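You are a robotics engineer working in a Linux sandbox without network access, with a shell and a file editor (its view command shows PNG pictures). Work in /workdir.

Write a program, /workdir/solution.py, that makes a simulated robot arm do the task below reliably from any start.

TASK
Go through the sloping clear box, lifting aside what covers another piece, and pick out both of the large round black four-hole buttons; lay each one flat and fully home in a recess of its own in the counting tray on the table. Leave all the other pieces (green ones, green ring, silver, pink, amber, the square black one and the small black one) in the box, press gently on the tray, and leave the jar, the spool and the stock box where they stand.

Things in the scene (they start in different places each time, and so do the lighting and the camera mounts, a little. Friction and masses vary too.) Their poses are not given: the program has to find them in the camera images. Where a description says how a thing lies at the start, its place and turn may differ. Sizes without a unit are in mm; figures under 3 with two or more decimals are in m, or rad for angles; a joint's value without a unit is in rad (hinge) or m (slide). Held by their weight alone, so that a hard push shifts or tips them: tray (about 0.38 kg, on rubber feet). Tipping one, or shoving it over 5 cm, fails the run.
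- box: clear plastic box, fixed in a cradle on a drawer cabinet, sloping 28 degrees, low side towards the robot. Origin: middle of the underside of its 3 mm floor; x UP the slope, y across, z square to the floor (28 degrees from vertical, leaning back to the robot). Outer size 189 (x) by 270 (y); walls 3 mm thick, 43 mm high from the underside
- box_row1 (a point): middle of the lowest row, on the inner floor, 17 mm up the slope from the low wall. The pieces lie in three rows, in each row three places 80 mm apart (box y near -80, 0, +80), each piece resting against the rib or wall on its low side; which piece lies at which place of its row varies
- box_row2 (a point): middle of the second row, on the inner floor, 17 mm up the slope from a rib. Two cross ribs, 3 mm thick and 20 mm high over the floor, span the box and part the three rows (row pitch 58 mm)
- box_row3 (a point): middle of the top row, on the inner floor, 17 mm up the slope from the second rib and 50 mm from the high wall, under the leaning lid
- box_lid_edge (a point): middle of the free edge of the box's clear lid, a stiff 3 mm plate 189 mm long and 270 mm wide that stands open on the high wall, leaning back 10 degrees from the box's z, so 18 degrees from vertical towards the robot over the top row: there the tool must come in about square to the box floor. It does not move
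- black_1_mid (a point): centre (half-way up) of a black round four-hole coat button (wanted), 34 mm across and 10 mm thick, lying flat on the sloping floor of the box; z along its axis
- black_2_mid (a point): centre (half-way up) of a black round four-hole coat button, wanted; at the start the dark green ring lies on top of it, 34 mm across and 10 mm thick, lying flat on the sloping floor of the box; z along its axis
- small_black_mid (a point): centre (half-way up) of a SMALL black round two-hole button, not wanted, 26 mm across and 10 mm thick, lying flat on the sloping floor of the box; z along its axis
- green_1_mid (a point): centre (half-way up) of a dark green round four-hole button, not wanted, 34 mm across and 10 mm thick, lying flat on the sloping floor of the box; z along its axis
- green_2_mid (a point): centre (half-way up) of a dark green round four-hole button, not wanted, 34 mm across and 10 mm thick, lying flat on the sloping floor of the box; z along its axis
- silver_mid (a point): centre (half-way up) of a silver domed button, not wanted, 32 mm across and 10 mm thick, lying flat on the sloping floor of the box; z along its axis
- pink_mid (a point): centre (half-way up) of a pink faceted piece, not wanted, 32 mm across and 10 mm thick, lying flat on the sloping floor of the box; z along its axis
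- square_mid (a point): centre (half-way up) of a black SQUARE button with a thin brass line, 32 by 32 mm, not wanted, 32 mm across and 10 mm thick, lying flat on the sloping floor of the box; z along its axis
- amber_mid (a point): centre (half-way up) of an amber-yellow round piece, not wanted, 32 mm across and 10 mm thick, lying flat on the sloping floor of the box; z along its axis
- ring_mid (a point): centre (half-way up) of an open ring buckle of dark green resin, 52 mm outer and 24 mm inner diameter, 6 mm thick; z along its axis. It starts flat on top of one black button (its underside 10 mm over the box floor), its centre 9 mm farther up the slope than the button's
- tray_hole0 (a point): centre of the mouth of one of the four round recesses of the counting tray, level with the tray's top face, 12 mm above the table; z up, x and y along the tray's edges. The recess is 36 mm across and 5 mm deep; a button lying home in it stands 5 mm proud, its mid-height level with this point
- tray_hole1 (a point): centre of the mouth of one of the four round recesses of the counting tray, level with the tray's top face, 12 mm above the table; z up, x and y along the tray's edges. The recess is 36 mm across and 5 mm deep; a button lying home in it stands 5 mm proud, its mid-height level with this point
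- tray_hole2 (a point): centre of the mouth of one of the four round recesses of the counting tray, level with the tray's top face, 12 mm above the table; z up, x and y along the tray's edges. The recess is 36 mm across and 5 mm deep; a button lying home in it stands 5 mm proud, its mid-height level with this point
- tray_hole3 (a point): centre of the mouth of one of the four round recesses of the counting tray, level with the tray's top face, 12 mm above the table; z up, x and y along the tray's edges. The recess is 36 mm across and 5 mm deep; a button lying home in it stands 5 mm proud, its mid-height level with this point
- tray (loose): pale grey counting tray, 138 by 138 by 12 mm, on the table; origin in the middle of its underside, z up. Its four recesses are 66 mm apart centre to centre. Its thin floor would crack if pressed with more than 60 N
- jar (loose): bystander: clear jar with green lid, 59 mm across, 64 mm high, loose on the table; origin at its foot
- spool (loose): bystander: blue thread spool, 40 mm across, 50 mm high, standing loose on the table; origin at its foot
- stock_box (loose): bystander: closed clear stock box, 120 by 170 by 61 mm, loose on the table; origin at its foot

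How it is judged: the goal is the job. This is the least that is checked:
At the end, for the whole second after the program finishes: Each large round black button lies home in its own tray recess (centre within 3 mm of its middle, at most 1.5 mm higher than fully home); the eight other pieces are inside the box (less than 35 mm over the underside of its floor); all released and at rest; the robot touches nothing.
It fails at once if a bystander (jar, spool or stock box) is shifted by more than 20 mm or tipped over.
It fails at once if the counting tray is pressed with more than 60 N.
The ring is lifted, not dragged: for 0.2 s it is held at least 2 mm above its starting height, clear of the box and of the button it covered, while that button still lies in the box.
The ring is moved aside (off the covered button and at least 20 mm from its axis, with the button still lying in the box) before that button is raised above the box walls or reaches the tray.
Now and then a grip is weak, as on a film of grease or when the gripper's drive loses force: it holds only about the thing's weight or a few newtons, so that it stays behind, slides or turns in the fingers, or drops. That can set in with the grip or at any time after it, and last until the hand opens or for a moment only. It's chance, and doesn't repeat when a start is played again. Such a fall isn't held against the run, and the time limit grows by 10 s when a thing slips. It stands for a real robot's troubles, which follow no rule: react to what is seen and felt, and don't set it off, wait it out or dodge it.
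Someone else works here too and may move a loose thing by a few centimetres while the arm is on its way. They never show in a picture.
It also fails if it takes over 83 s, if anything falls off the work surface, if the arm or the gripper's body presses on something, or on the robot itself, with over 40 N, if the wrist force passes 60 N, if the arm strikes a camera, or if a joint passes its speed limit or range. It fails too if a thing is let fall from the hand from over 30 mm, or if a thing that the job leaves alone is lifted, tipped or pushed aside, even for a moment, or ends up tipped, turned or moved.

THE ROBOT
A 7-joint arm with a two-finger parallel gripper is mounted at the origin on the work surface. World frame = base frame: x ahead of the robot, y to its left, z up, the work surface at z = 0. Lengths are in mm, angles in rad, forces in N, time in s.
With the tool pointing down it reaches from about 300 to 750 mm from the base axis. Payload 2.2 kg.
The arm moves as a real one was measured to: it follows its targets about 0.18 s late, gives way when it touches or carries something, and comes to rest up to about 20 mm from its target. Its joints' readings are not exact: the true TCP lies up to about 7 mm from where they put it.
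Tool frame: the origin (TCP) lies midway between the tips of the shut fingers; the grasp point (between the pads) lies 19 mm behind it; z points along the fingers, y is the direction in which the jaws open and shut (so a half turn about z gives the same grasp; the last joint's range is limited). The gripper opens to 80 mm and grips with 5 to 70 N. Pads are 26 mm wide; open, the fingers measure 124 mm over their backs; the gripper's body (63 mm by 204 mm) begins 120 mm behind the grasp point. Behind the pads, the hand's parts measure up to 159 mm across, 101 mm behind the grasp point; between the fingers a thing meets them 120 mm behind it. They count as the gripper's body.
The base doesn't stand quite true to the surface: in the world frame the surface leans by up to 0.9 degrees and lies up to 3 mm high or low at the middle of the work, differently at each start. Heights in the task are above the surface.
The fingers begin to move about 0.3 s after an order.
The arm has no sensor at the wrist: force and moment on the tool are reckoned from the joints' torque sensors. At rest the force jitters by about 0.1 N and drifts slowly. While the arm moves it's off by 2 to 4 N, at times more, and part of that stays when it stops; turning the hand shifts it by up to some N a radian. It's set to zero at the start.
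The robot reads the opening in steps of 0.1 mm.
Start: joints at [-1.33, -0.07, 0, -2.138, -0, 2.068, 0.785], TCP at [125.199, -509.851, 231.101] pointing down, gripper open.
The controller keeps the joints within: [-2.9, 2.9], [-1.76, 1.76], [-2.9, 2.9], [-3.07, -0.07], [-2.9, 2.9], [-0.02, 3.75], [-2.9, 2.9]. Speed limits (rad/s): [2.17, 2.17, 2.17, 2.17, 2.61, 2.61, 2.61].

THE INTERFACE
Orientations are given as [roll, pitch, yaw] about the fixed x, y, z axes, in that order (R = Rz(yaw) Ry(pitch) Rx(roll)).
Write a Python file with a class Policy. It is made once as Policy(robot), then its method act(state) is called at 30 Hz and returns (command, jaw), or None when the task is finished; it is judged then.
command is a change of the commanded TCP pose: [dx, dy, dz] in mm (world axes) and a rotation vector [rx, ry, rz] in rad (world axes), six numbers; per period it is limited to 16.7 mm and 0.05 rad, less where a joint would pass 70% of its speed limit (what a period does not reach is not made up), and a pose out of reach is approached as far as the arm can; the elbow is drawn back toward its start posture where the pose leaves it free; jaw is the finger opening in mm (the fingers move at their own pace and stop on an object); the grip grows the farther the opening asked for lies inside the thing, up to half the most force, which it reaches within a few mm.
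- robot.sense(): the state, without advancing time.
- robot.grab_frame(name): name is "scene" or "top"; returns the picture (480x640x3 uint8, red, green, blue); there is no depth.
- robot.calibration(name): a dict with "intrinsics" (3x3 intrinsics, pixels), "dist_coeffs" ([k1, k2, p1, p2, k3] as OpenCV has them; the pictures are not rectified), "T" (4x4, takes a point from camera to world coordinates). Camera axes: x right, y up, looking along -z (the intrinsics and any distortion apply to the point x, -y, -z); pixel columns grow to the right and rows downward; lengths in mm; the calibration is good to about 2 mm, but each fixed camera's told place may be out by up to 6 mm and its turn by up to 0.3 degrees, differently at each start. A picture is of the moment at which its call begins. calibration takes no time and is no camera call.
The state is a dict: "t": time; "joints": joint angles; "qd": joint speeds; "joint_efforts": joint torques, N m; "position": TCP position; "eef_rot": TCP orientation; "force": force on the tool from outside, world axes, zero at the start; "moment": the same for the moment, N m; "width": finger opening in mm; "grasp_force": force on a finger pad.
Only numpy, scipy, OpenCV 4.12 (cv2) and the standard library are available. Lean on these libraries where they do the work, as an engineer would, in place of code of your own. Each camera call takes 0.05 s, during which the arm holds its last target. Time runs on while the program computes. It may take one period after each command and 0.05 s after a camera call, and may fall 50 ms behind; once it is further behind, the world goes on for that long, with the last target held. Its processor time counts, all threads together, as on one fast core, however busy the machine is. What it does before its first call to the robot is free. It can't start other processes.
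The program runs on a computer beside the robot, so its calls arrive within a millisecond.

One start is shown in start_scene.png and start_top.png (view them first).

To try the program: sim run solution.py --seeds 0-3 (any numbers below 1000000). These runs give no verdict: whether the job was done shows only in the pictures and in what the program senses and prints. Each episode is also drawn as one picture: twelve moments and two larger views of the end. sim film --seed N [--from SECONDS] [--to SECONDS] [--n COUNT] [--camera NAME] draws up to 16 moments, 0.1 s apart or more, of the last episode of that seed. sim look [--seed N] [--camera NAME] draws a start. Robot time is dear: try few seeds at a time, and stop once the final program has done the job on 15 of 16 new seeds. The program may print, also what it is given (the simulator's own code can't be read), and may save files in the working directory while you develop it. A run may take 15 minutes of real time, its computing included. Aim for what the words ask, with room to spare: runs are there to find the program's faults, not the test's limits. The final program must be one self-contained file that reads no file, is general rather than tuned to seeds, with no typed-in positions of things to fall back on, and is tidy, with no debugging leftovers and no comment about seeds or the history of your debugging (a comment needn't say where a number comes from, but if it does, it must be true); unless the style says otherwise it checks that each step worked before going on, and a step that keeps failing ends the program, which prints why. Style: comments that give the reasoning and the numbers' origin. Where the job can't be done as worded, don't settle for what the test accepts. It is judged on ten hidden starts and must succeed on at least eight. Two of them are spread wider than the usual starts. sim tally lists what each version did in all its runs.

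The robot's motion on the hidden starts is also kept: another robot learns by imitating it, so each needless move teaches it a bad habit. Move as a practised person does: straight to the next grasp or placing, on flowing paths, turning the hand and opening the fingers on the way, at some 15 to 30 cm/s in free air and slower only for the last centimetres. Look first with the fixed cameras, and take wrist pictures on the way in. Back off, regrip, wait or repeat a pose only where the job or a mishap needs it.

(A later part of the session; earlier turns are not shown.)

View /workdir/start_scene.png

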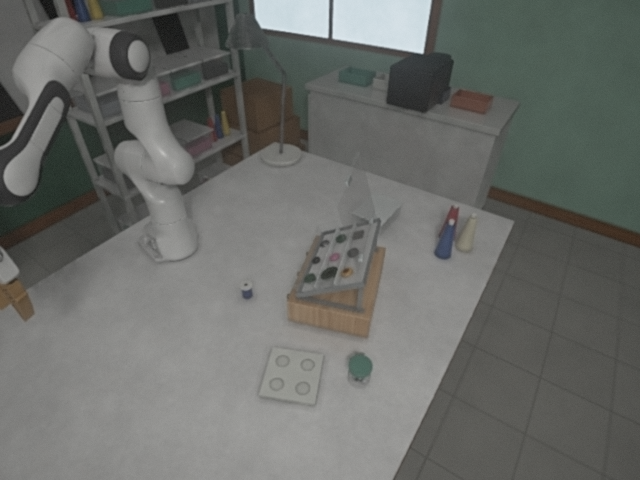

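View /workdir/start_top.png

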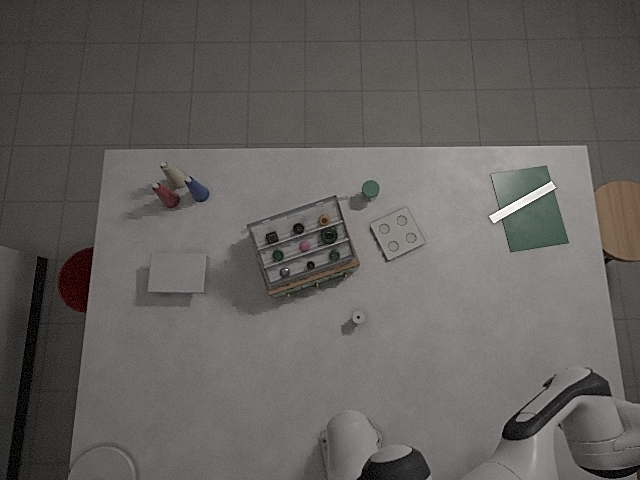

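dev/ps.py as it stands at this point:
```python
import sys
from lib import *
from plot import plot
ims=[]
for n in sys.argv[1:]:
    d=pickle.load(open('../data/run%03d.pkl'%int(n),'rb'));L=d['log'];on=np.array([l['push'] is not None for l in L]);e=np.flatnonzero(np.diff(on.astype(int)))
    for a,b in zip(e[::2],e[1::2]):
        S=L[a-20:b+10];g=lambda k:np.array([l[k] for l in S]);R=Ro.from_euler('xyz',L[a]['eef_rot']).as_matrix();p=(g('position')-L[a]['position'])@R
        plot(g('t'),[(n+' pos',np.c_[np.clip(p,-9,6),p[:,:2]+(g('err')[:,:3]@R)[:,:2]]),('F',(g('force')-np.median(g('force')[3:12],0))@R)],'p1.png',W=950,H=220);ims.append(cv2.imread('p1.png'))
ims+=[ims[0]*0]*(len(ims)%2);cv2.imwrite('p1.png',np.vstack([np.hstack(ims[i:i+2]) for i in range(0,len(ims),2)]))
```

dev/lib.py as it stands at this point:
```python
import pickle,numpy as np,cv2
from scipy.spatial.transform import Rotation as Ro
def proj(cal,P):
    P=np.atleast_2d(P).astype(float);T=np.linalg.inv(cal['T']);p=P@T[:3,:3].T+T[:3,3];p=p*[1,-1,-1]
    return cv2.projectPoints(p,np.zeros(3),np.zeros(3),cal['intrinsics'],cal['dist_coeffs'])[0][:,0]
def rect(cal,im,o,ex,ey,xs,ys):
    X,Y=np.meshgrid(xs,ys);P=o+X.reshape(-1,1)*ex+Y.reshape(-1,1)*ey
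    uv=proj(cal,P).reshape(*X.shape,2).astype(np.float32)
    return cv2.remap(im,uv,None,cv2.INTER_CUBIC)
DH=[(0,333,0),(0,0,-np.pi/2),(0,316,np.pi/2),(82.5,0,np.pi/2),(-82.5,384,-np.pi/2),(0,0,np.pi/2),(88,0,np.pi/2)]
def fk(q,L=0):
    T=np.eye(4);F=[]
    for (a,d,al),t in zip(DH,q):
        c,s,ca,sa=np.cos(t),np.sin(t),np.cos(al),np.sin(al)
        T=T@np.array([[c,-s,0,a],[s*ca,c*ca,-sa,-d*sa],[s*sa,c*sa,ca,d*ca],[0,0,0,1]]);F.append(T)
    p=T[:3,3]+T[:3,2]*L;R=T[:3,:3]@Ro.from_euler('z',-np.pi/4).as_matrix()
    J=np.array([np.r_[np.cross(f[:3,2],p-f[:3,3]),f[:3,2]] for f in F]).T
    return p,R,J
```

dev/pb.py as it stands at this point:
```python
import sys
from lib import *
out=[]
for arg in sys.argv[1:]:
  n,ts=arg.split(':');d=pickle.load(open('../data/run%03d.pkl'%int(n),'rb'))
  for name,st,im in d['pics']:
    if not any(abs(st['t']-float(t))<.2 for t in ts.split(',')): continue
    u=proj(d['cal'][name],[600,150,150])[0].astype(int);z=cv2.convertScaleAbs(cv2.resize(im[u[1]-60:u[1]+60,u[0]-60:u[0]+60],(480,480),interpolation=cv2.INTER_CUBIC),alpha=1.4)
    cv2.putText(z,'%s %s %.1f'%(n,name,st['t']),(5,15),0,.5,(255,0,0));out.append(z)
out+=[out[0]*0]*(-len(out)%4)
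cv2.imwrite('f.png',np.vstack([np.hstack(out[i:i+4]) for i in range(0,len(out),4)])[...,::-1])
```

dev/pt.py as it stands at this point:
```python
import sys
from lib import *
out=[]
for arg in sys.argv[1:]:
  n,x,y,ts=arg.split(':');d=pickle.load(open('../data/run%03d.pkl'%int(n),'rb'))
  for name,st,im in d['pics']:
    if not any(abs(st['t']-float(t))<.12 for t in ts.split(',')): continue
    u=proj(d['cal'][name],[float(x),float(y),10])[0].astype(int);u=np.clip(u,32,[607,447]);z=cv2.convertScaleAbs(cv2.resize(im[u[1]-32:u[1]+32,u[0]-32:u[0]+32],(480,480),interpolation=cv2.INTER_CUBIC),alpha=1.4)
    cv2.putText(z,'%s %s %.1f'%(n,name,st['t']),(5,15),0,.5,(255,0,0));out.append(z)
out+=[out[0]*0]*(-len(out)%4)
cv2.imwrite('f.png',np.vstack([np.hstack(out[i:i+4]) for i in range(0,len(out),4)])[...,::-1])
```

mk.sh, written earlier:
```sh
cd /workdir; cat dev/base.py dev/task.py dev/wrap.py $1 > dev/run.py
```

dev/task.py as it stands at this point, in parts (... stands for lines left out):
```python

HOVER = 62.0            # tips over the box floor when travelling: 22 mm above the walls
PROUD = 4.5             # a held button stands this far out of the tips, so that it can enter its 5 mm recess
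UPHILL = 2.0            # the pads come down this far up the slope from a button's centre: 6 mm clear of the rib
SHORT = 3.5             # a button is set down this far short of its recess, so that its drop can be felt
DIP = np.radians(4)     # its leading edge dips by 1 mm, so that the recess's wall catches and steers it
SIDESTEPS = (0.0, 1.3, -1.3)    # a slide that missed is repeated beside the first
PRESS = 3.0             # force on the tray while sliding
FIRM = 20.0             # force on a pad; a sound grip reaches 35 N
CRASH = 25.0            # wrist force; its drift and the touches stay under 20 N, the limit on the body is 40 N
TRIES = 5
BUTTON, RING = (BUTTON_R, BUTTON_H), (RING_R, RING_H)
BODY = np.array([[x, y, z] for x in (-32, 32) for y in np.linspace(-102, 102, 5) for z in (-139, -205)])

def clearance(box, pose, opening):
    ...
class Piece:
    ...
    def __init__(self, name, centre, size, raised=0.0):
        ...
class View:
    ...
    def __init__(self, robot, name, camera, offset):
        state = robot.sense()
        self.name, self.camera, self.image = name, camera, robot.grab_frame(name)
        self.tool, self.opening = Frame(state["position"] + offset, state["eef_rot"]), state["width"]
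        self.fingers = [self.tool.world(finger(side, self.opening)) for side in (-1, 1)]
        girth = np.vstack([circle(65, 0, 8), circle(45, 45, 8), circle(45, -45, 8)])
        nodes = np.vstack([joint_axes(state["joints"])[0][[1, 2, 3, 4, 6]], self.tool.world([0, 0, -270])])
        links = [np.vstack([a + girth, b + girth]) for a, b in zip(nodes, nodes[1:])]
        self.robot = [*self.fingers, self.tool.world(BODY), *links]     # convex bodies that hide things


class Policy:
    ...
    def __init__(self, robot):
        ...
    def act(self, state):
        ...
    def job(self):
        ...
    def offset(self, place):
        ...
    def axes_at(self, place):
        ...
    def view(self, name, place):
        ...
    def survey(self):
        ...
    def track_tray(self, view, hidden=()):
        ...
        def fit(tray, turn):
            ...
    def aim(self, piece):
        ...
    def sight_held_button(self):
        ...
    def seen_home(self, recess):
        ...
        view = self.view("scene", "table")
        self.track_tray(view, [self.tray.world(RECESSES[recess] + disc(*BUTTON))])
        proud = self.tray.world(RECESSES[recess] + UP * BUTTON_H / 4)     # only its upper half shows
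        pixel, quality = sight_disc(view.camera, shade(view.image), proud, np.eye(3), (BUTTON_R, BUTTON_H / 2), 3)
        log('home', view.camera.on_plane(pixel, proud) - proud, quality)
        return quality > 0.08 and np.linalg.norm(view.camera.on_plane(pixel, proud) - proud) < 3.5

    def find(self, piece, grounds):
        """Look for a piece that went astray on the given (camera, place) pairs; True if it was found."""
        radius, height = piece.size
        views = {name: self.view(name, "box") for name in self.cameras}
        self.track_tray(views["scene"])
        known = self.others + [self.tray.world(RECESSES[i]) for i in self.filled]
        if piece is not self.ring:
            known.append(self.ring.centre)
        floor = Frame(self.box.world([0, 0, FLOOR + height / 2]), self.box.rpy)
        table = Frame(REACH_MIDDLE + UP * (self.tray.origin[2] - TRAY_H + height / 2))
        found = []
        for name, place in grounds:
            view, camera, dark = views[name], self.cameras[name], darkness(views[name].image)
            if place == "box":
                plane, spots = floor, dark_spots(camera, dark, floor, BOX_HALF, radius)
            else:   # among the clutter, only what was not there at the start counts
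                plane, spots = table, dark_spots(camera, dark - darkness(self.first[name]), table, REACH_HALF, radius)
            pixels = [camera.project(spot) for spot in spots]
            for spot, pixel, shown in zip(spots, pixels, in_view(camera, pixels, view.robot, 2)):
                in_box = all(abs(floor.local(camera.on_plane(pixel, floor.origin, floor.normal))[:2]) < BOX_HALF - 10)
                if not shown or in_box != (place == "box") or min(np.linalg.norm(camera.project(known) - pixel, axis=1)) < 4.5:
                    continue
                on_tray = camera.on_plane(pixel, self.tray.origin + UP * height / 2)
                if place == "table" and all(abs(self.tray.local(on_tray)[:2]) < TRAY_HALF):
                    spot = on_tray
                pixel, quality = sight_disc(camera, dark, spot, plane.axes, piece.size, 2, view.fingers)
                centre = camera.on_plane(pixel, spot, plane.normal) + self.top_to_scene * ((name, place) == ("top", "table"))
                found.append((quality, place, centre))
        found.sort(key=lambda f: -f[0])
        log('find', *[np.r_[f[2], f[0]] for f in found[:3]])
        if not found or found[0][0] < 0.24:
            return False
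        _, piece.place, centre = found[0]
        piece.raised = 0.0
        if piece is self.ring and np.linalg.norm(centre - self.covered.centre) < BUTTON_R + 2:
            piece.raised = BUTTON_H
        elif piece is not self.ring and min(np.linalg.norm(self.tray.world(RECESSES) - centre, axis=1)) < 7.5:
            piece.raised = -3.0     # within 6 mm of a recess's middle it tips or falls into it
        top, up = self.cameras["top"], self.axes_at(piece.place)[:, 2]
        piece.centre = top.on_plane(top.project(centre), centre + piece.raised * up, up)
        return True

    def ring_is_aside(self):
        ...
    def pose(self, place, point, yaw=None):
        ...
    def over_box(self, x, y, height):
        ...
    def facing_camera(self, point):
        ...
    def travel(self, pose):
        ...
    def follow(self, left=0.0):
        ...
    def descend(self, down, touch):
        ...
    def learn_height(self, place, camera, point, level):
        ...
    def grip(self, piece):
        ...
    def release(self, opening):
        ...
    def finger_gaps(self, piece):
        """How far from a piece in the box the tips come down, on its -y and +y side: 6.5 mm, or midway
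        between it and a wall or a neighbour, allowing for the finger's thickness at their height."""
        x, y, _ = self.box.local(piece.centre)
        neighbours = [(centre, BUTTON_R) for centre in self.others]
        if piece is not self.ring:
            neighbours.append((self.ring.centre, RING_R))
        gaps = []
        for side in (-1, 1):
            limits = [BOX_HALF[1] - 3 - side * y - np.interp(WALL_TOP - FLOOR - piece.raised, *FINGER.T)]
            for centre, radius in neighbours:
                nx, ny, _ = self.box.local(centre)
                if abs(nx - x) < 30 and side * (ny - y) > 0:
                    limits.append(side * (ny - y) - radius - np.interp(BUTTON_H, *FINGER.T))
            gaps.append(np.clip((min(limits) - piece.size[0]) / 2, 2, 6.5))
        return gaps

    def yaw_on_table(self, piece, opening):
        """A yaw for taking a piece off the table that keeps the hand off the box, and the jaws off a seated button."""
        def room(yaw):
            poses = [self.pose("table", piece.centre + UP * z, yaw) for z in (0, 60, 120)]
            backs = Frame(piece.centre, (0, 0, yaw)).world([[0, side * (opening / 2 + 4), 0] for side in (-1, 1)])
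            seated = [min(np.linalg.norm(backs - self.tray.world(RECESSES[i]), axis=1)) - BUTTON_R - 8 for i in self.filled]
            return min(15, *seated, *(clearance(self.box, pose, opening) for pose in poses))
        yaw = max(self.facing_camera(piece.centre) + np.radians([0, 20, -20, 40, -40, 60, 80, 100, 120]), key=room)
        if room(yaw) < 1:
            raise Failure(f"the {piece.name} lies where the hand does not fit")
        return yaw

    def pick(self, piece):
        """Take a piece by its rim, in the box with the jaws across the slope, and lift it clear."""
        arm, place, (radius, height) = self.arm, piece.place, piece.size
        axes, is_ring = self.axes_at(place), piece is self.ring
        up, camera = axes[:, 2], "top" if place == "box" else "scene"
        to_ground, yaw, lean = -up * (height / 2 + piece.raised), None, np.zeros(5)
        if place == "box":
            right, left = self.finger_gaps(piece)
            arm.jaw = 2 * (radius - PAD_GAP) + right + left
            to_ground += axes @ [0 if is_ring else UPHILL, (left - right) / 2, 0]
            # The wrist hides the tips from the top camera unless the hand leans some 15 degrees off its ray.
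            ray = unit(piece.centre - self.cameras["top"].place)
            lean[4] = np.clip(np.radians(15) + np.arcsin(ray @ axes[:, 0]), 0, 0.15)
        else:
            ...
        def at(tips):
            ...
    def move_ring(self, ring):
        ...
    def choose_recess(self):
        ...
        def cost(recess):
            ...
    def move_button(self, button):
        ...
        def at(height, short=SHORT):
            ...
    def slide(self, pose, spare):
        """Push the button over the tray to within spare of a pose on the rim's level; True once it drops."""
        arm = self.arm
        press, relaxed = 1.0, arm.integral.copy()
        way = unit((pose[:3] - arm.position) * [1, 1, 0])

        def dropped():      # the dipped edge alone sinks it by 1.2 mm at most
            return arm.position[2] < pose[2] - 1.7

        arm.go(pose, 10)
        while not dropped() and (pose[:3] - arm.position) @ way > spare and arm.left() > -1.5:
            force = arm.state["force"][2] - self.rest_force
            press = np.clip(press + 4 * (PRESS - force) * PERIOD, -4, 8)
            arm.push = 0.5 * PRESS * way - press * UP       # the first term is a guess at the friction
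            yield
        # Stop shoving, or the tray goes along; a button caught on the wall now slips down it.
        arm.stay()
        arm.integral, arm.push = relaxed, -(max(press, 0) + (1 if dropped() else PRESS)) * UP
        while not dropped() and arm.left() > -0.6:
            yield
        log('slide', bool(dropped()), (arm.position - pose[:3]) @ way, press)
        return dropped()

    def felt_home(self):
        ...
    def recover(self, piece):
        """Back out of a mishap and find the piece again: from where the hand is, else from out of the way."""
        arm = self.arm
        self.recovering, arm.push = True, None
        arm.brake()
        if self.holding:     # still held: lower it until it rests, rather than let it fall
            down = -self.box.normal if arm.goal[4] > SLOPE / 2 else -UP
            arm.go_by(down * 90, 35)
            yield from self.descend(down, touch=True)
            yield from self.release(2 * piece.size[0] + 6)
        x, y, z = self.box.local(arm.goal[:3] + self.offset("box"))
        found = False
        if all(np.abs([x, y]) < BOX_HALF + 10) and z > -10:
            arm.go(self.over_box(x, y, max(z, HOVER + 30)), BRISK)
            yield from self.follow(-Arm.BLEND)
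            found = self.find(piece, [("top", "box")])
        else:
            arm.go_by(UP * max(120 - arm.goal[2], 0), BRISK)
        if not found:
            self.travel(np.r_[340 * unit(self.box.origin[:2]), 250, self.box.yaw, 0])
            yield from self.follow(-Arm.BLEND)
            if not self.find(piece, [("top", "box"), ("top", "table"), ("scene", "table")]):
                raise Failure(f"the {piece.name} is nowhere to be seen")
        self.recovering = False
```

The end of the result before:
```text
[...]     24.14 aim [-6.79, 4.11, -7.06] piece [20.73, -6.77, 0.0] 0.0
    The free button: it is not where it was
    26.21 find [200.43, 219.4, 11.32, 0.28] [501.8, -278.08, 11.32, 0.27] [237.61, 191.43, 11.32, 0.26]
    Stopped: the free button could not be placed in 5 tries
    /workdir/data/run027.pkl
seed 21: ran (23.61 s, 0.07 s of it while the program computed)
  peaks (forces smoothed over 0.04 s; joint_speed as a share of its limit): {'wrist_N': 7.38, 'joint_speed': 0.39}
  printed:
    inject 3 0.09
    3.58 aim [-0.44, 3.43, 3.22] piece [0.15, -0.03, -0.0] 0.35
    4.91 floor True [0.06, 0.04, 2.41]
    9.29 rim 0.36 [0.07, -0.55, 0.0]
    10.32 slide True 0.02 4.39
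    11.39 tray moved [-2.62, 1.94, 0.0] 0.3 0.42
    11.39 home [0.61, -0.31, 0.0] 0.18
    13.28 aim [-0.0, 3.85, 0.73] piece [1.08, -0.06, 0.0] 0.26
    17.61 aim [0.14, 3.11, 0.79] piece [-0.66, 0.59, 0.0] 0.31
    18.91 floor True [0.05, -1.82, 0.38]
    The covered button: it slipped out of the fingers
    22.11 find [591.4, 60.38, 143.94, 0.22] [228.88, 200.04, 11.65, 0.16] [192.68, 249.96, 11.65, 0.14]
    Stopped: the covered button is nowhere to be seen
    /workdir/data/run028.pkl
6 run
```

```bash
cd /workdir/dev; python3 ps.py 26 17; cat > pf.py <<'E'
import sys
from lib import *
out=[]
for arg in sys.argv[1:]:
  n,t=arg.split(':');d=pickle.load(open('../data/run%03d.pkl'%int(n),'rb'))
  out.append(np.vstack([cv2.convertScaleAbs(im,alpha=1.3) for name,st,im in d['pics'] if abs(st['t']-float(t))<.15][:2]))
cv2.imwrite('f.png',np.hstack(out)[...,::-1])
E
python3 pf.py 27:10.75 28:22.12 24:9.86
```

View /workdir/dev/p1.png

View /workdir/dev/f.png

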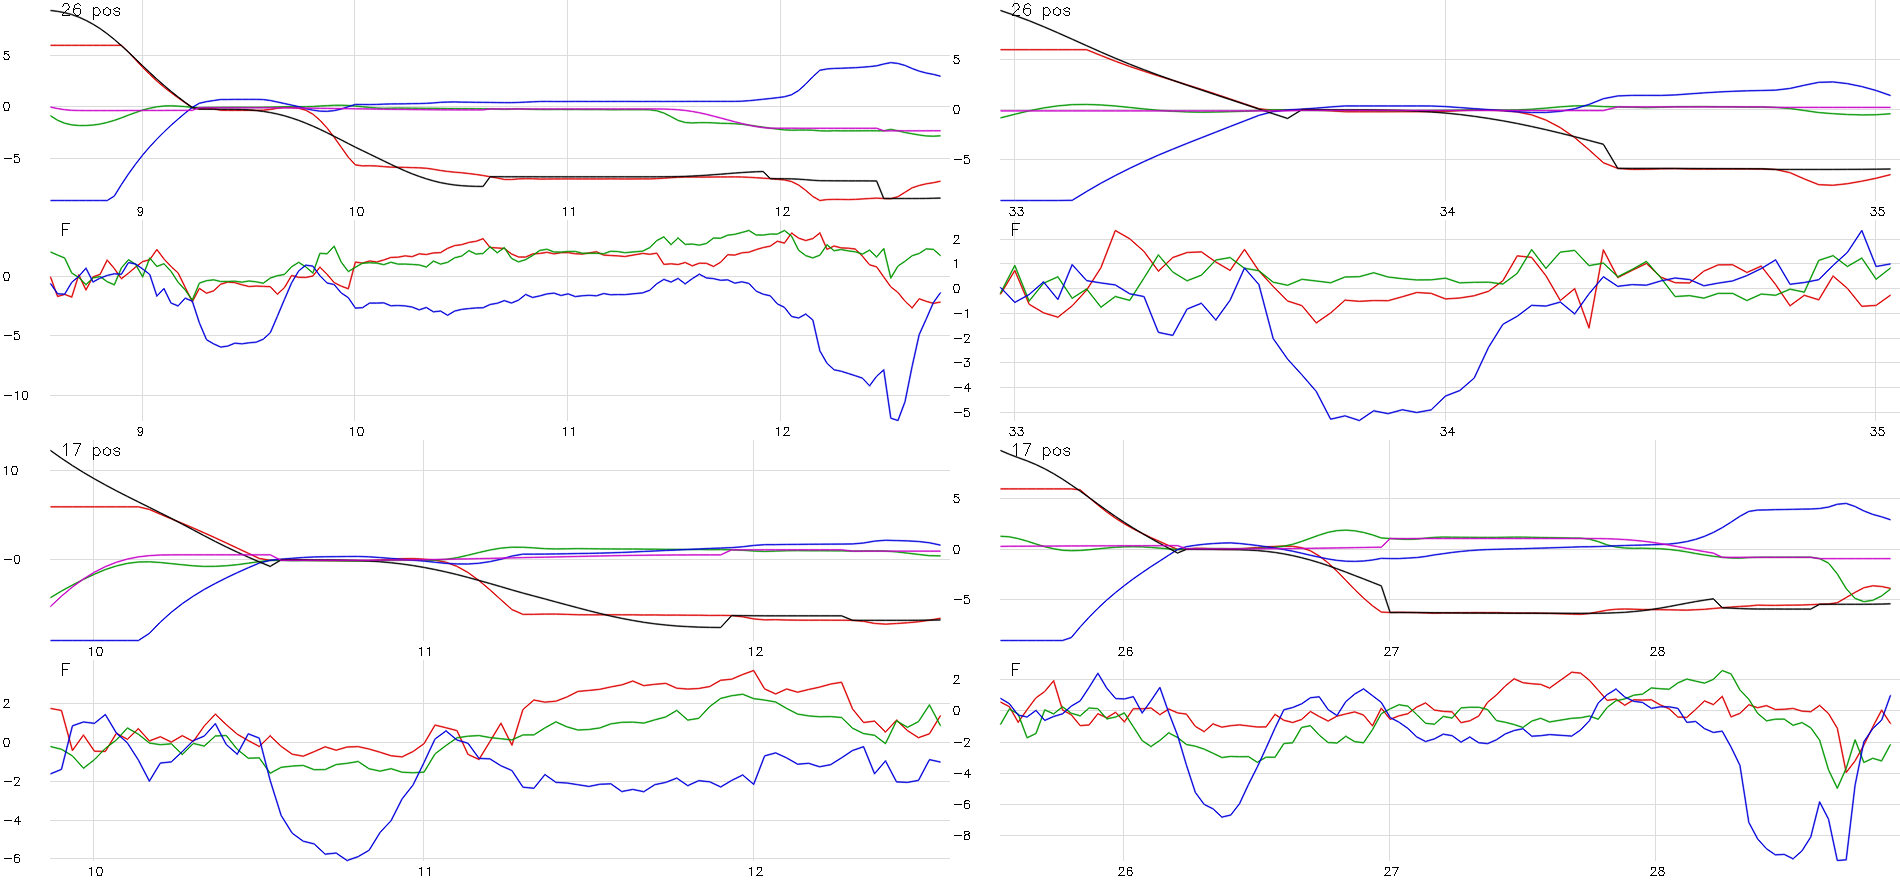

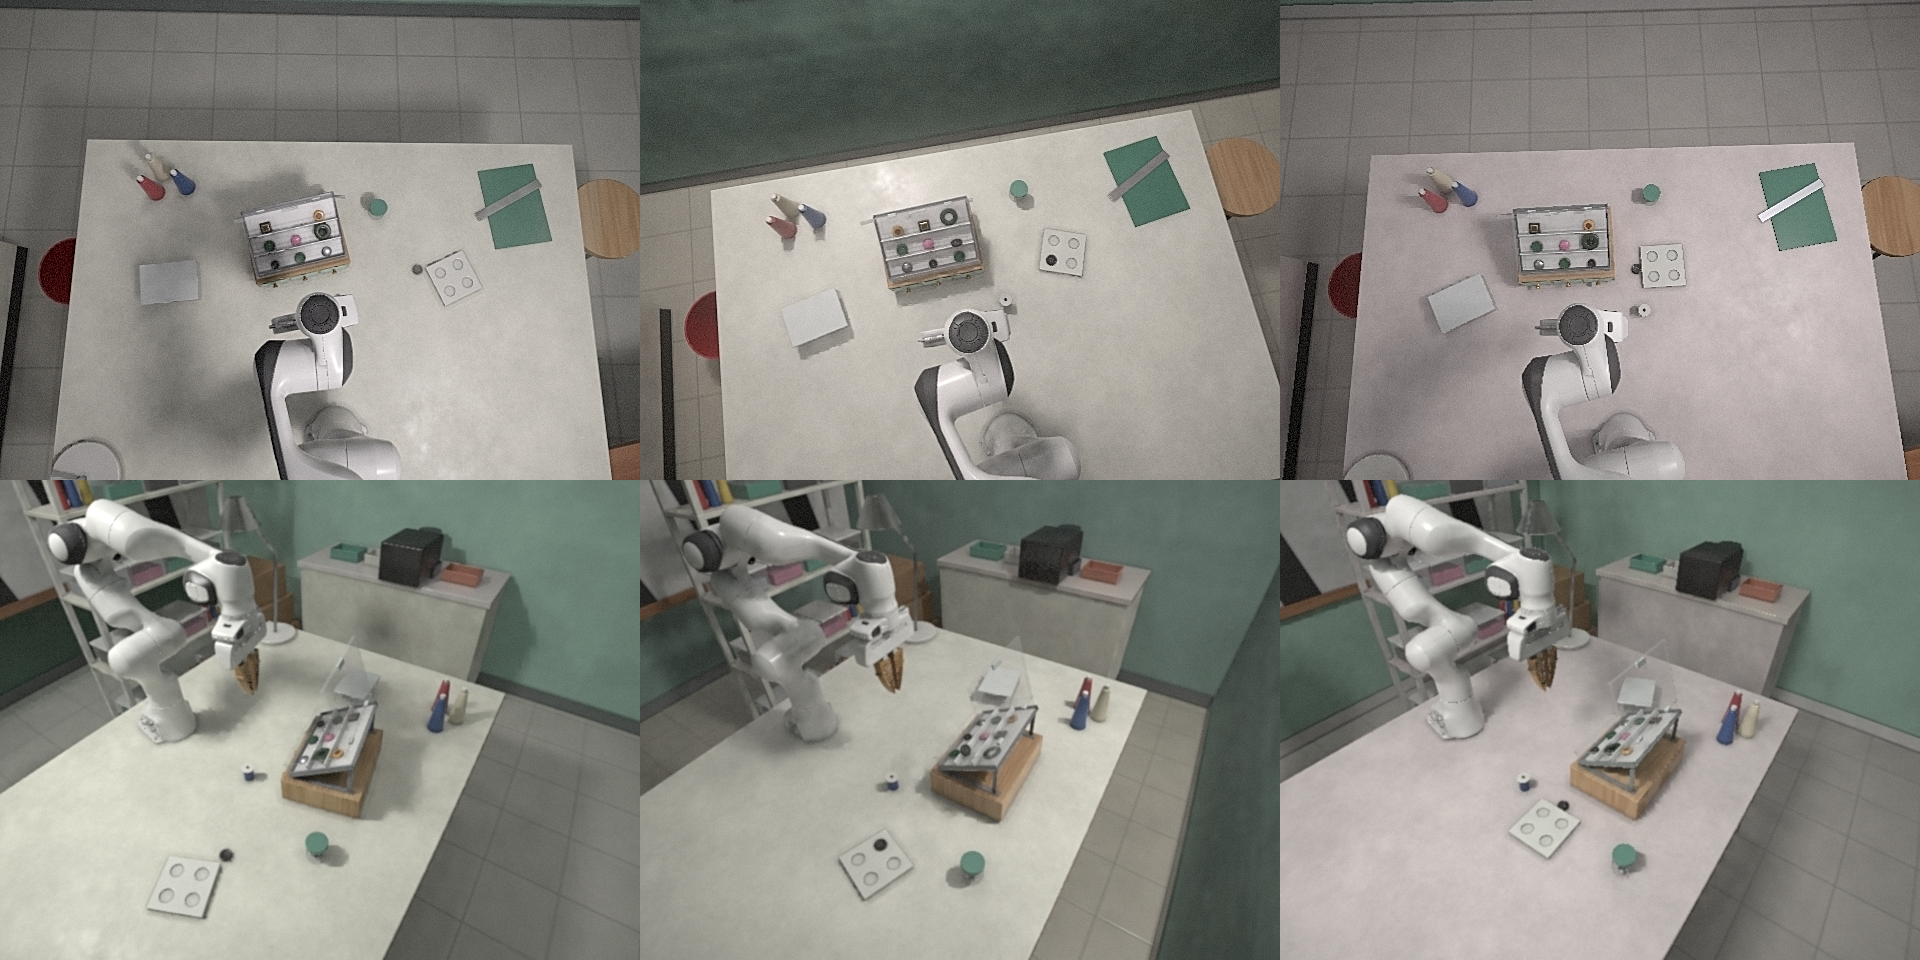

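```bash
cd /workdir/dev; python3 - <<'E'
def rep(s,a,b,n=1):
    assert s.count(a)>=1,a
    return s.replace(a,b)
s=open('task.py').read()
s=rep(s,"PRESS = 3.0 ","PRESS = 4.5 ")
s=rep(s,"press + 4 * (PRESS - force) * PERIOD, -4, 8)","press + 5 * (PRESS - force) * PERIOD, 0, 7)")
s=rep(s,"0.5 * PRESS * way","0.4 * PRESS * way")
s=rep(s,"-(max(press, 0) + (1 if dropped() else PRESS)) * UP","-(press + (0 if dropped() else 3)) * UP")
s=rep(s,"self.robot = [*self.fingers, self.tool.world(BODY), *links]","self.robot = [*self.fingers, self.tool.world(BODY), *links]")
s=rep(s,"    def find(self, piece, grounds):\n        \"\"\"Look for a piece that went astray on the given (camera, place) pairs; True if it was found.\"\"\"","    def find(self, piece, grounds, least):\n        \"\"\"Look for a piece that went astray on the given (camera, place) pairs; True if a dark disc of its\n        size, other than the known ones, matches with at least the given quality.\"\"\"")
s=rep(s,'''            pixels = [camera.project(spot) for spot in spots]
            for spot, pixel, shown in zip(spots, pixels, in_view(camera, pixels, view.robot, 2)):
''','''            spots = [spot for spot in spots if REACH[0] < np.linalg.norm(spot[:2]) < REACH[1]]
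            pixels = [camera.project(spot) for spot in spots]
            hidden = view.robot + [np.vstack(view.fingers)] * (place == "table")
            for spot, pixel, shown in zip(spots, pixels, in_view(camera, pixels, hidden, 2 if place == "box" else 5)):
''')
s=rep(s,"found[0][0] < 0.24:","found[0][0] < least:")
s=rep(s,'self.find(piece, [("top", "box")])','self.find(piece, [("top", "box")], 0.24)')
s=rep(s,'("scene", "table")]):','("scene", "table")], 0.15):')
a=s.index('    def yaw_on_table');b=s.index('    def pick(')
s=s[:a]+'''    def yaw_on_table(self, piece, opening):
        """A yaw for taking a piece off the table or the tray that keeps the hand off the box, and the
        tips off the tray's edge and a seated button. Of equally good ones, the least turned is taken."""
        on_tray = all(abs(self.tray.local(piece.centre)[:2]) < TRAY_HALF)

        def room(yaw):
            poses = [self.pose("table", piece.centre + UP * z, yaw) for z in (0, 60, 120)]
            tips = Frame(piece.centre, (0, 0, yaw)).world(np.vstack([finger(side, opening, 10) for side in (-1, 1)]))
            tips = self.tray.local(tips)[:, :2]
            gaps = [clearance(self.box, pose, opening) / 2 for pose in poses]     # far from the tips: less sure
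            gaps += [np.linalg.norm(tips - RECESSES[i, :2], axis=1).min() - BUTTON_R - 3 for i in self.filled]
            gaps += [] if on_tray else [abs(tips).max(1).min() - TRAY_HALF]
            return min(7, *gaps)

        turns = sorted(np.radians(np.arange(-50, 130, 10)), key=abs)
        yaw = max(self.facing_camera(piece.centre) + np.array(turns), key=room)
        if room(yaw) < 0.5:
            raise Failure(f"the {piece.name} lies where the hand does not fit")
        return yaw

'''+s[b:]
s=rep(s,'''            gaps.append(np.clip(''','''            if limits[0] < piece.size[0] - 4:
                raise Failure(f"the {piece.name} lies too near a side wall for a finger to pass")
            gaps.append(np.clip(''')
open('task.py','w').write(s)
s=open('base.py').read()
s=rep(s,"REACH_MIDDLE,","REACH = 300, 780                         # from the base axis\nREACH_MIDDLE,")
open('base.py','w').write(s)
E
sh mk.sh dev/injB.py; cd ..; sim run dev/run.py --seeds 19-26 | grep -v "is placed\|grip 29\|grip 48\|survey\|held seen\|released\|drawn\|aim\| home \[\|tray moved"
```

```text
seed 19: ran (43.93 s, 0.13 s of it while the program computed)
  peaks (forces smoothed over 0.04 s; joint_speed as a share of its limit): {'wrist_N': 9.73, 'joint_speed': 0.4}
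  printed:
    inject 1 1.35
    5.14 floor True [0.03, -0.17, 1.69]
    The free button: it slipped out of the fingers
    9.88 find [516.86, -55.95, 2.93, 0.39] [516.82, -55.53, 2.93, 0.3] [571.51, 92.96, 146.34, 0.18]
    13.59 floor True [0.4, -0.1, 3.22]
    14.96 grip 18.03 0.76
    The free button: the fingers did not close on it
    17.93 find [516.67, -56.77, 2.93, 0.34] [516.25, -55.97, 2.93, 0.3] [222.63, 271.83, 2.93, 0.17]
    21.64 floor True [0.37, 1.37, 3.12]
    23.04 grip 18.03 0.06
    The free button: the fingers did not close on it
    26.01 find [516.58, -57.07, 2.93, 0.33] [516.11, -59.22, 2.93, 0.32] [225.36, 252.65, 2.93, 0.18]
    30.02 floor True [0.38, 1.4, -2.4]
    31.36 grip 18.03 1.45
    The free button: the fingers did not close on it
    34.33 find [514.96, -58.12, 2.93, 0.34] [515.01, -58.18, 2.93, 0.32] [225.45, 253.77, 2.93, 0.17]
    38.04 floor True [0.35, 1.39, 2.93]
    39.44 grip 18.03 0.0
    The free button: the fingers did not close on it
    42.38 find [515.01, -58.18, 2.93, 0.33] [514.94, -56.44, 2.93, 0.3] [571.52, 93.7, 146.36, 0.18]
    Stopped: the free button could not be placed in 5 tries
    /workdir/data/run030.pkl
seed 20: ran (32.92 s, 0.16 s of it while the program computed)
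  peaks (forces smoothed over 0.04 s; joint_speed as a share of its limit): {'wrist_N': 5.76, 'joint_speed': 0.36}; upsets: ['tray was moved 26 mm at 12.2 s']
  printed:
    inject 1 1.72
    4.88 floor True [-0.09, -0.54, 4.05]
    The free button: the grip is weak
    The free button: it slipped out of the fingers
    7.28 find [616.12, 140.73, 171.82, 0.43]
    9.32 floor True [-0.05, -0.24, -0.22]
    10.22 grip 25.89 31.39
    15.13 rim -8.0 [0.26, 0.06, 0.02]
    15.43 slide True -5.5 2.87
    20.15 grip 45.38 35.16
    24.72 floor True [0.01, 0.04, 0.39]
    25.62 grip 25.89 31.79
    29.57 rim 0.92 [-0.01, 0.08, -0.0]
    29.90 slide True -4.78 1.76
    /workdir/data/run032.pkl
seed 21: ran (43.65 s, 0.18 s of it while the program computed)
  peaks (forces smoothed over 0.04 s; joint_speed as a share of its limit): {'wrist_N': 11.76, 'joint_speed': 0.53}
  printed:
    inject 3 0.09
    4.91 floor True [0.06, 0.04, 2.41]
    9.29 rim 0.36 [0.07, -0.55, 0.0]
    10.03 slide True -1.82 5.42
    18.61 floor True [0.05, -1.8, 0.38]
    The covered button: it slipped out of the fingers
    21.84 find [595.44, 61.11, 146.1, 0.2] [228.88, 200.04, 11.65, 0.16] [191.37, 250.17, 11.65, 0.13]
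    24.34 floor True [0.06, 0.72, 18.83]
    The covered button: a finger landed on something
    25.34 find [590.66, 60.78, 143.56, 0.18] [667.98, 81.6, 184.94, 0.08] [657.31, 48.27, 178.68, 0.08]
    26.91 find [595.76, 61.35, 146.27, 0.21] [226.92, 197.14, 11.65, 0.17] [190.64, 245.29, 11.65, 0.13]
    29.41 floor True [0.11, 0.21, 18.81]
    The covered button: a finger landed on something
    30.41 find [590.66, 60.78, 143.56, 0.18] [656.74, 77.09, 178.9, 0.09] [657.7, 48.2, 178.89, 0.08]
    31.98 find [595.73, 61.2, 146.26, 0.21] [191.08, 245.22, 11.65, 0.13] [222.94, 217.71, 11.65, 0.12]
    34.48 floor True [0.12, 0.11, 18.81]
    The covered button: a finger landed on something
    35.48 find [590.66, 60.78, 143.56, 0.19] [666.64, 81.57, 184.23, 0.09] [657.7, 48.2, 178.89, 0.08]
    37.04 find [590.98, 61.03, 143.73, 0.21] [222.94, 217.71, 11.65, 0.12] [197.11, 240.51, 11.65, 0.09]
    39.51 floor True [0.2, 0.01, 18.81]
    The covered button: a finger landed on something
    40.51 find [589.82, 60.79, 143.11, 0.19] [657.66, 47.91, 178.86, 0.08] [667.98, 81.6, 184.94, 0.08]
    42.04 find [595.44, 61.11, 146.1, 0.21] [221.96, 218.99, 11.65, 0.11] [197.97, 239.44, 11.65, 0.09]
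    Stopped: the covered button could not be placed in 5 tries
    /workdir/data/run031.pkl
seed 22: ran (33.47 s, 0.14 s of it while the program computed)
  peaks (forces smoothed over 0.04 s; joint_speed as a share of its limit): {'wrist_N': 7.19, 'joint_speed': 0.46}
  printed:
    inject 3 2.41
    5.21 floor True [0.09, 0.8, 0.57]
    The free button: the grip is weak
    The free button: it slipped out of the fingers
    7.64 find [600.03, 188.74, 175.48, 0.69]
    9.68 floor True [-0.11, -0.38, -0.26]
    10.57 grip 26.02 34.25
    15.09 rim -4.48 [0.35, -0.91, 0.02]
    15.72 slide True -3.02 3.7
    20.27 grip 46.34 28.83
    25.24 floor True [0.46, 2.21, 0.07]
    26.14 grip 26.02 33.47
    29.79 rim 0.47 [0.82, -0.6, 0.06]
    30.46 slide True -3.37 4.47
    /workdir/data/run029.pkl
seed 23: ran (31.25 s, 0.15 s of it while the program computed)
  peaks (forces smoothed over 0.04 s; joint_speed as a share of its limit): {'wrist_N': 7.56, 'joint_speed': 0.34}; upsets: ['tray was moved 27 mm at 1.7 s']
  printed:
    inject 3 0.41
    4.86 floor True [-0.25, 0.37, 2.84]
    9.34 rim -0.8 [-0.03, -0.48, -0.0]
    10.01 slide True -2.67 2.87
    The ring: the grip is weak
    The ring: it slipped out of the fingers
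    16.12 find [598.15, 140.98, 154.98, 0.43]
    18.23 grip 47.07 23.36
    22.76 floor True [0.21, -1.64, -0.42]
    23.66 grip 25.89 31.45
    27.51 rim 0.28 [-0.71, -1.66, -0.05]
    28.24 slide True -1.4 5.55
    /workdir/data/run034.pkl
seed 24: ran (35.57 s, 0.15 s of it while the program computed)
  peaks (forces smoothed over 0.04 s; joint_speed as a share of its limit): {'wrist_N': 7.19, 'joint_speed': 0.42}; upsets: ['tray was moved 35 mm at 7.1 s']
  printed:
    inject 3 1.18
    4.75 floor True [-0.15, 1.1, 3.28]
    9.80 rim -1.03 [0.19, -0.43, 0.01]
    10.47 slide True -2.46 4.2
    19.25 floor True [-0.05, -0.01, -0.83]
    The covered button: it slipped out of the fingers
    24.52 find [527.13, -228.48, -9.82, 0.34] [526.79, -228.34, -9.82, 0.27] [650.08, 58.31, 174.26, 0.15]
    27.93 floor True [0.49, 0.13, 1.92]
    28.90 grip 28.92 35.04
    31.88 rim -2.37 [0.2, -0.26, 0.01]
    32.55 slide True -2.63 3.67
    /workdir/data/run033.pkl
seed 25: ran (42.18 s, 0.12 s of it while the program computed)
  peaks (forces smoothed over 0.04 s; joint_speed as a share of its limit): {'wrist_N': 11.76, 'joint_speed': 0.53}
  printed:
    inject 2 0.25
    4.63 floor True [0.03, 0.66, 2.81]
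    9.12 rim -2.72 [0.06, -0.56, 0.0]
    9.78 slide True -1.9 4.95
    The ring: it slipped out of the fingers
    16.20 find
    18.07 find [577.63, 19.4, 137.74, 0.19] [224.95, 227.57, -3.54, 0.11]
    21.30 grip 43.92 28.79
    The ring: the grip is weak
    The ring: it slipped out of the fingers
    22.47 find [577.38, 33.96, 138.88, 0.17]
    24.13 find [575.56, 34.15, 137.94, 0.19] [247.21, 198.4, -3.54, 0.13] [219.84, 227.0, -3.54, 0.11]
    26.93 floor True [-4.2, 0.33, 9.84]
    The ring: a finger landed on something
    28.00 find [575.75, 34.62, 138.08, 0.19]
    29.63 find [575.54, 34.66, 137.97, 0.2] [245.79, 197.42, -3.54, 0.14] [217.06, 225.96, -3.54, 0.11]
    32.43 floor True [-1.56, -0.06, 9.74]
    The ring: a finger landed on something
    33.50 find [575.54, 35.11, 138.01, 0.2]
    35.13 find [575.4, 35.12, 137.94, 0.2] [244.97, 196.29, -3.54, 0.15] [218.6, 224.83, -3.54, 0.12]
    37.93 floor True [-1.65, -0.09, 9.77]
    The ring: a finger landed on something
    39.00 find [575.4, 36.03, 138.02, 0.2]
    40.63 find [575.13, 36.79, 137.95, 0.21] [244.97, 196.29, -3.54, 0.15] [216.58, 225.31, -3.54, 0.11]
    Stopped: the ring could not be placed in 5 tries
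    /workdir/data/run036.pkl
seed 26: ran (30.17 s, 0.07 s of it while the program computed)
  peaks (forces smoothed over 0.04 s; joint_speed as a share of its limit): {'wrist_N': 7.08, 'joint_speed': 0.44}
  printed:
    inject 2 0.84
    4.67 floor True [-0.04, 0.91, 4.5]
    9.28 rim 0.61 [0.2, -0.2, 0.01]
    9.98 slide True -1.86 4.28
    The ring: the grip is weak
    16.97 grip 46.95 23.97
    21.53 floor True [0.08, 0.32, -0.74]
    22.43 grip 26.02 33.9
    26.55 rim -0.17 [0.86, -0.94, 0.06]
    27.22 slide True -1.75 5.32
    /workdir/data/run035.pkl
8 run
```

```bash
cd /workdir/dev; python3 ps.py 32 29; python3 pb.py 31:21.85 36:18.07,24.13 ; cp f.png f1.png; python3 pt.py 30:517:-70:9.9,17.95; cp f.png f2.png; python3 -c "
import pickle
print([round(p[1]['t'],1) for p in pickle.load(open('../data/run032.pkl','rb'))['pics']])
import cv2,numpy as np
cv2.imwrite('f.png',np.vstack([cv2.imread('f1.png'),cv2.imread('f2.png')]))"
```

View /workdir/dev/p1.png

View /workdir/dev/f.png

```text
[0.0, 0.1, 3.5, 3.6, 7.3, 7.3, 7.8, 7.9, 13.2, 16.5, 18.6, 18.7, 23.2, 23.3, 28.3, 31.0, 31.4, 31.5]
```

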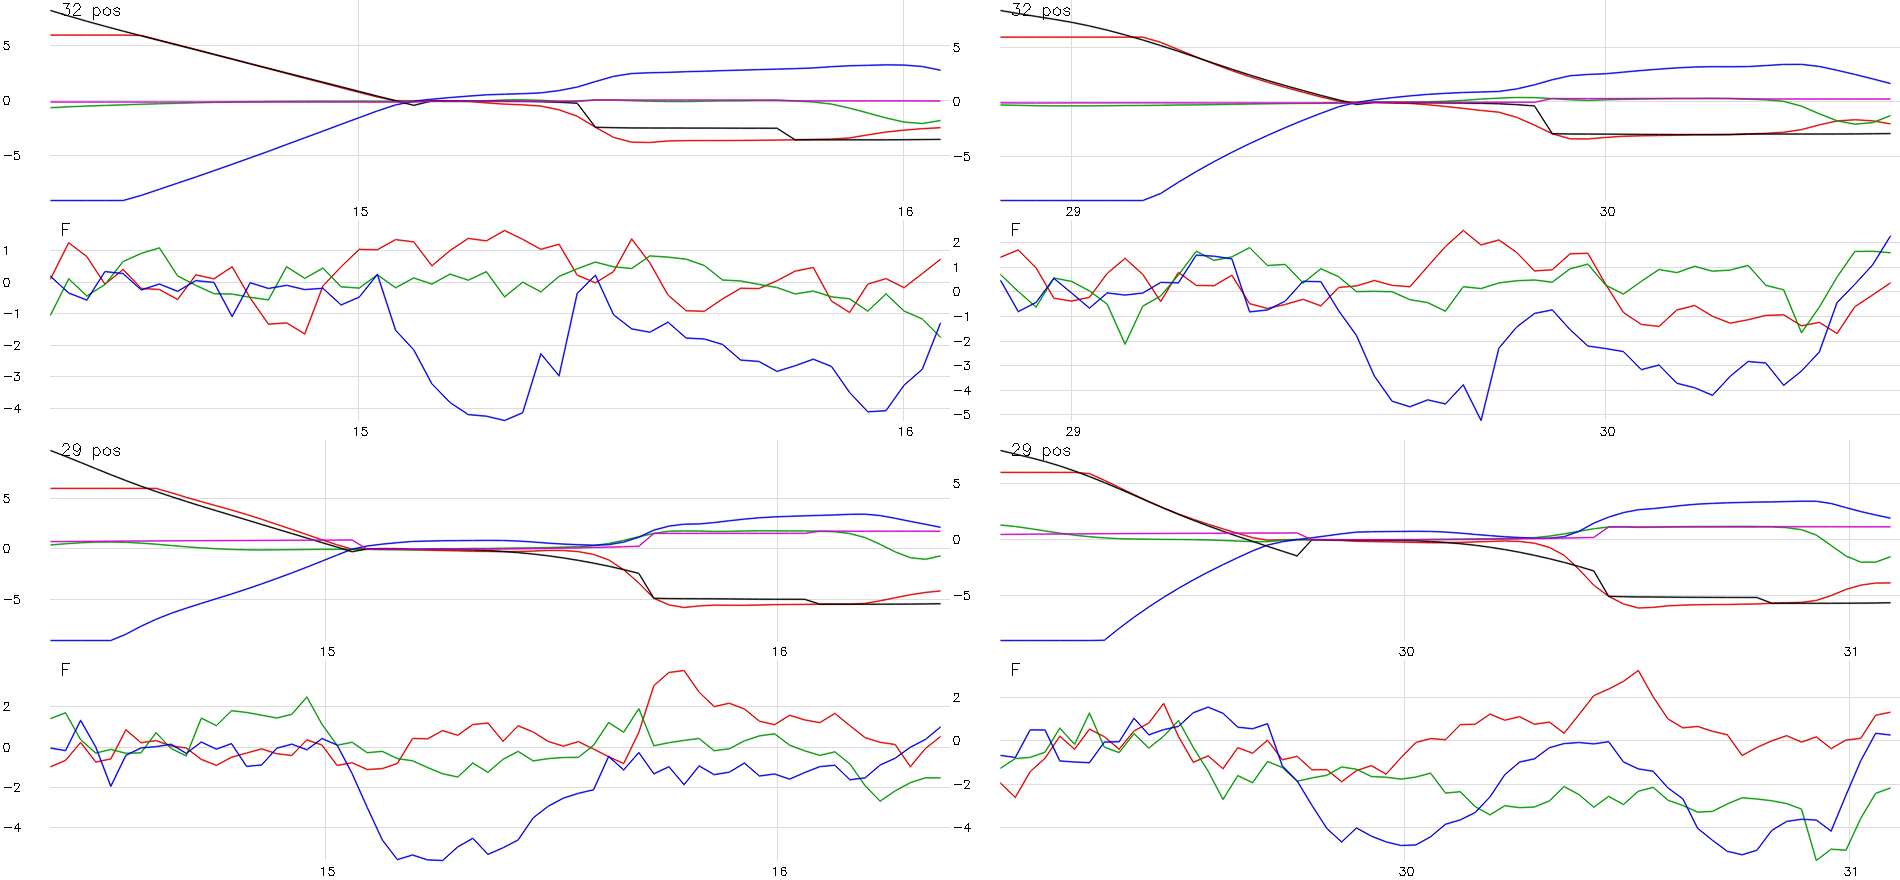

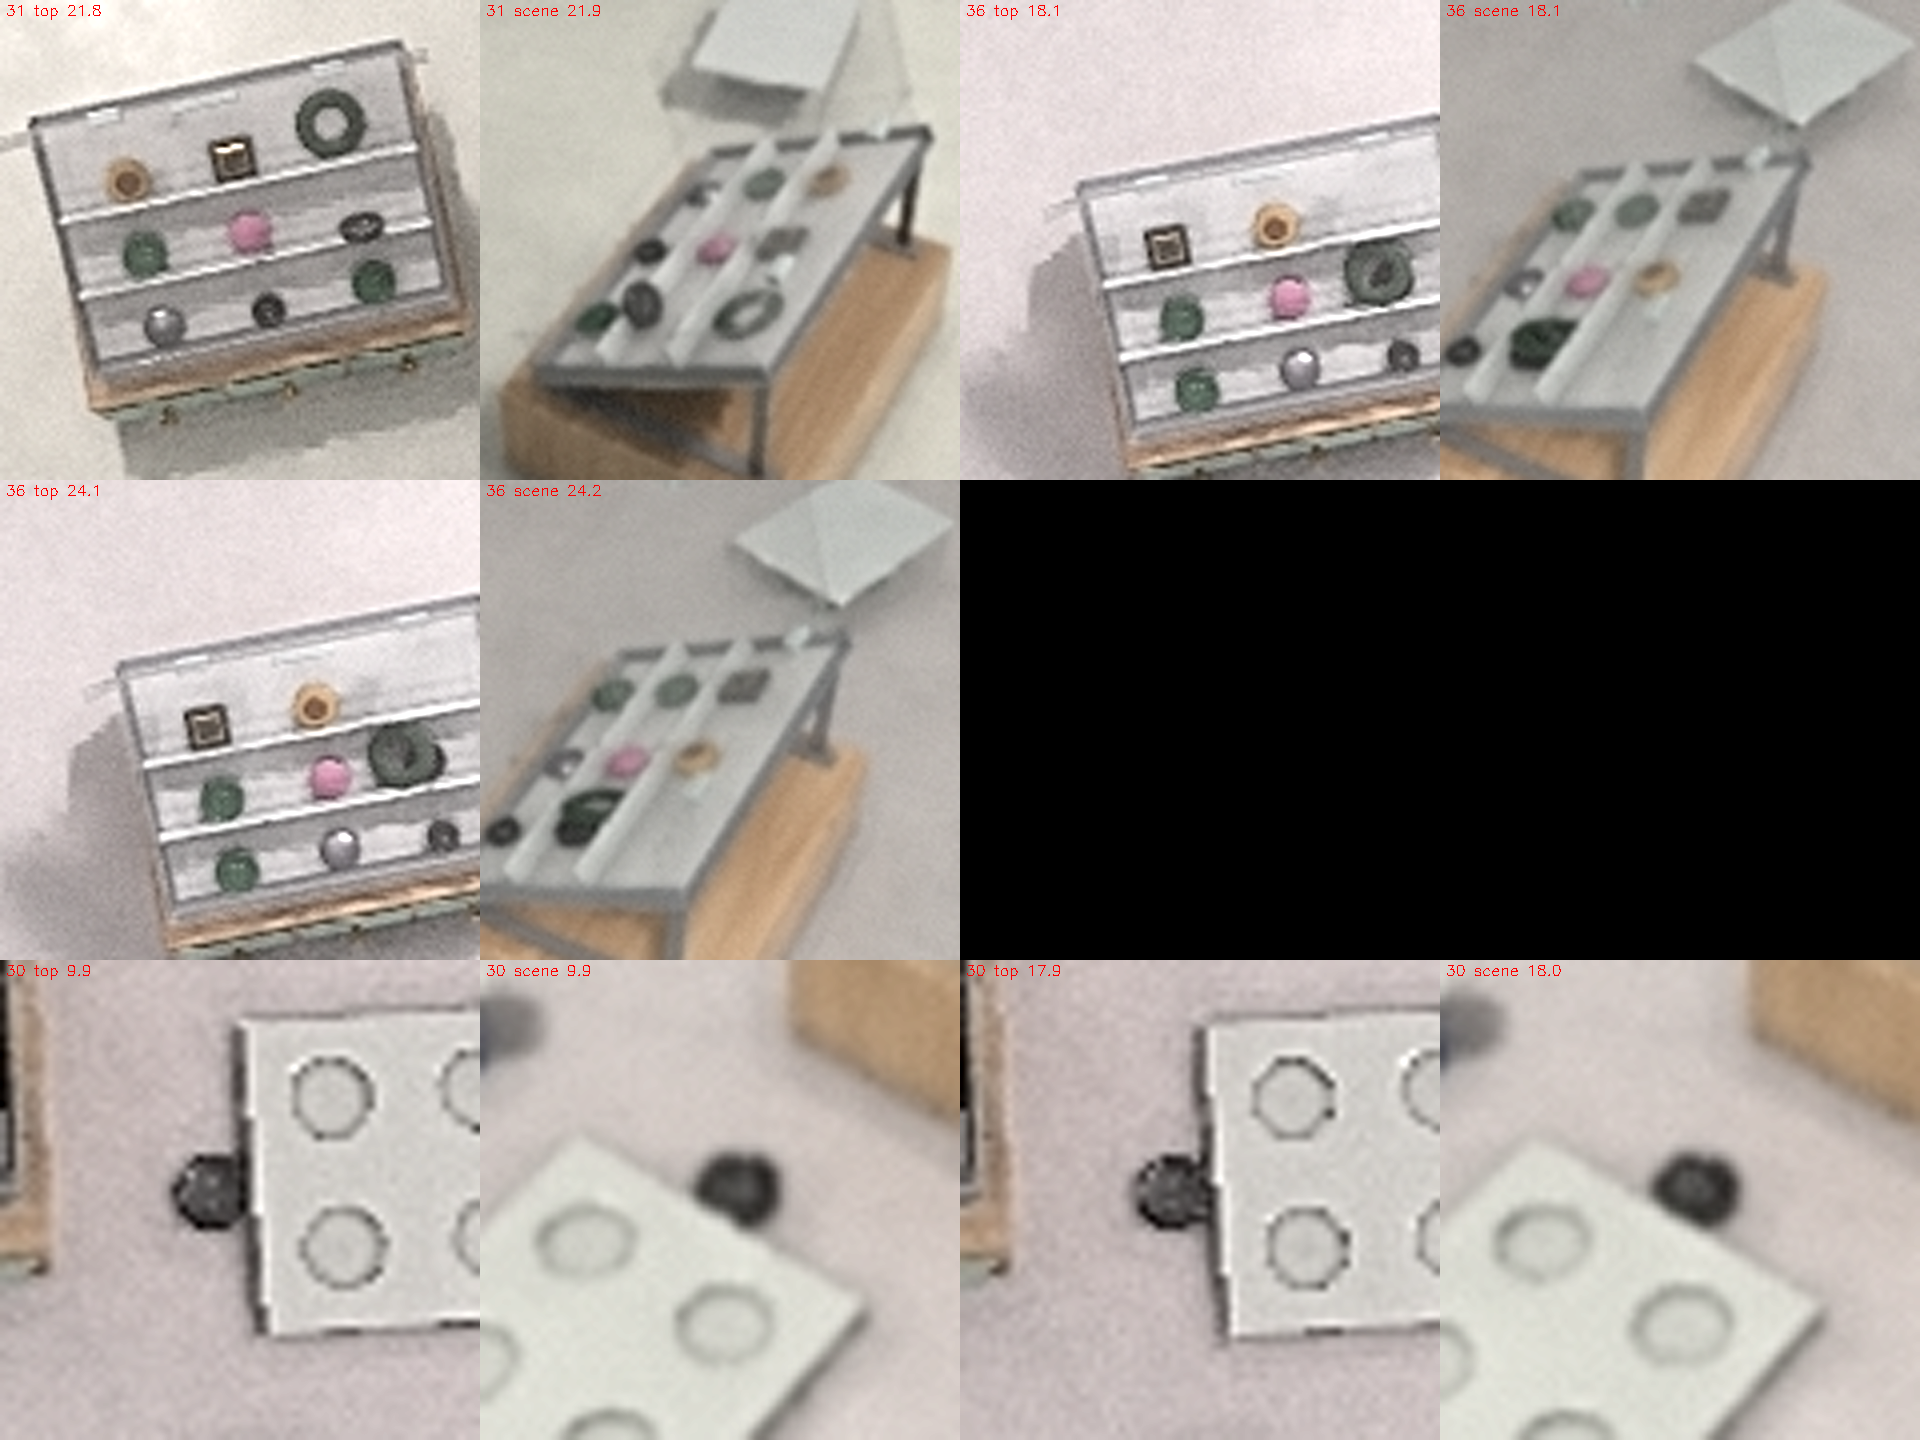

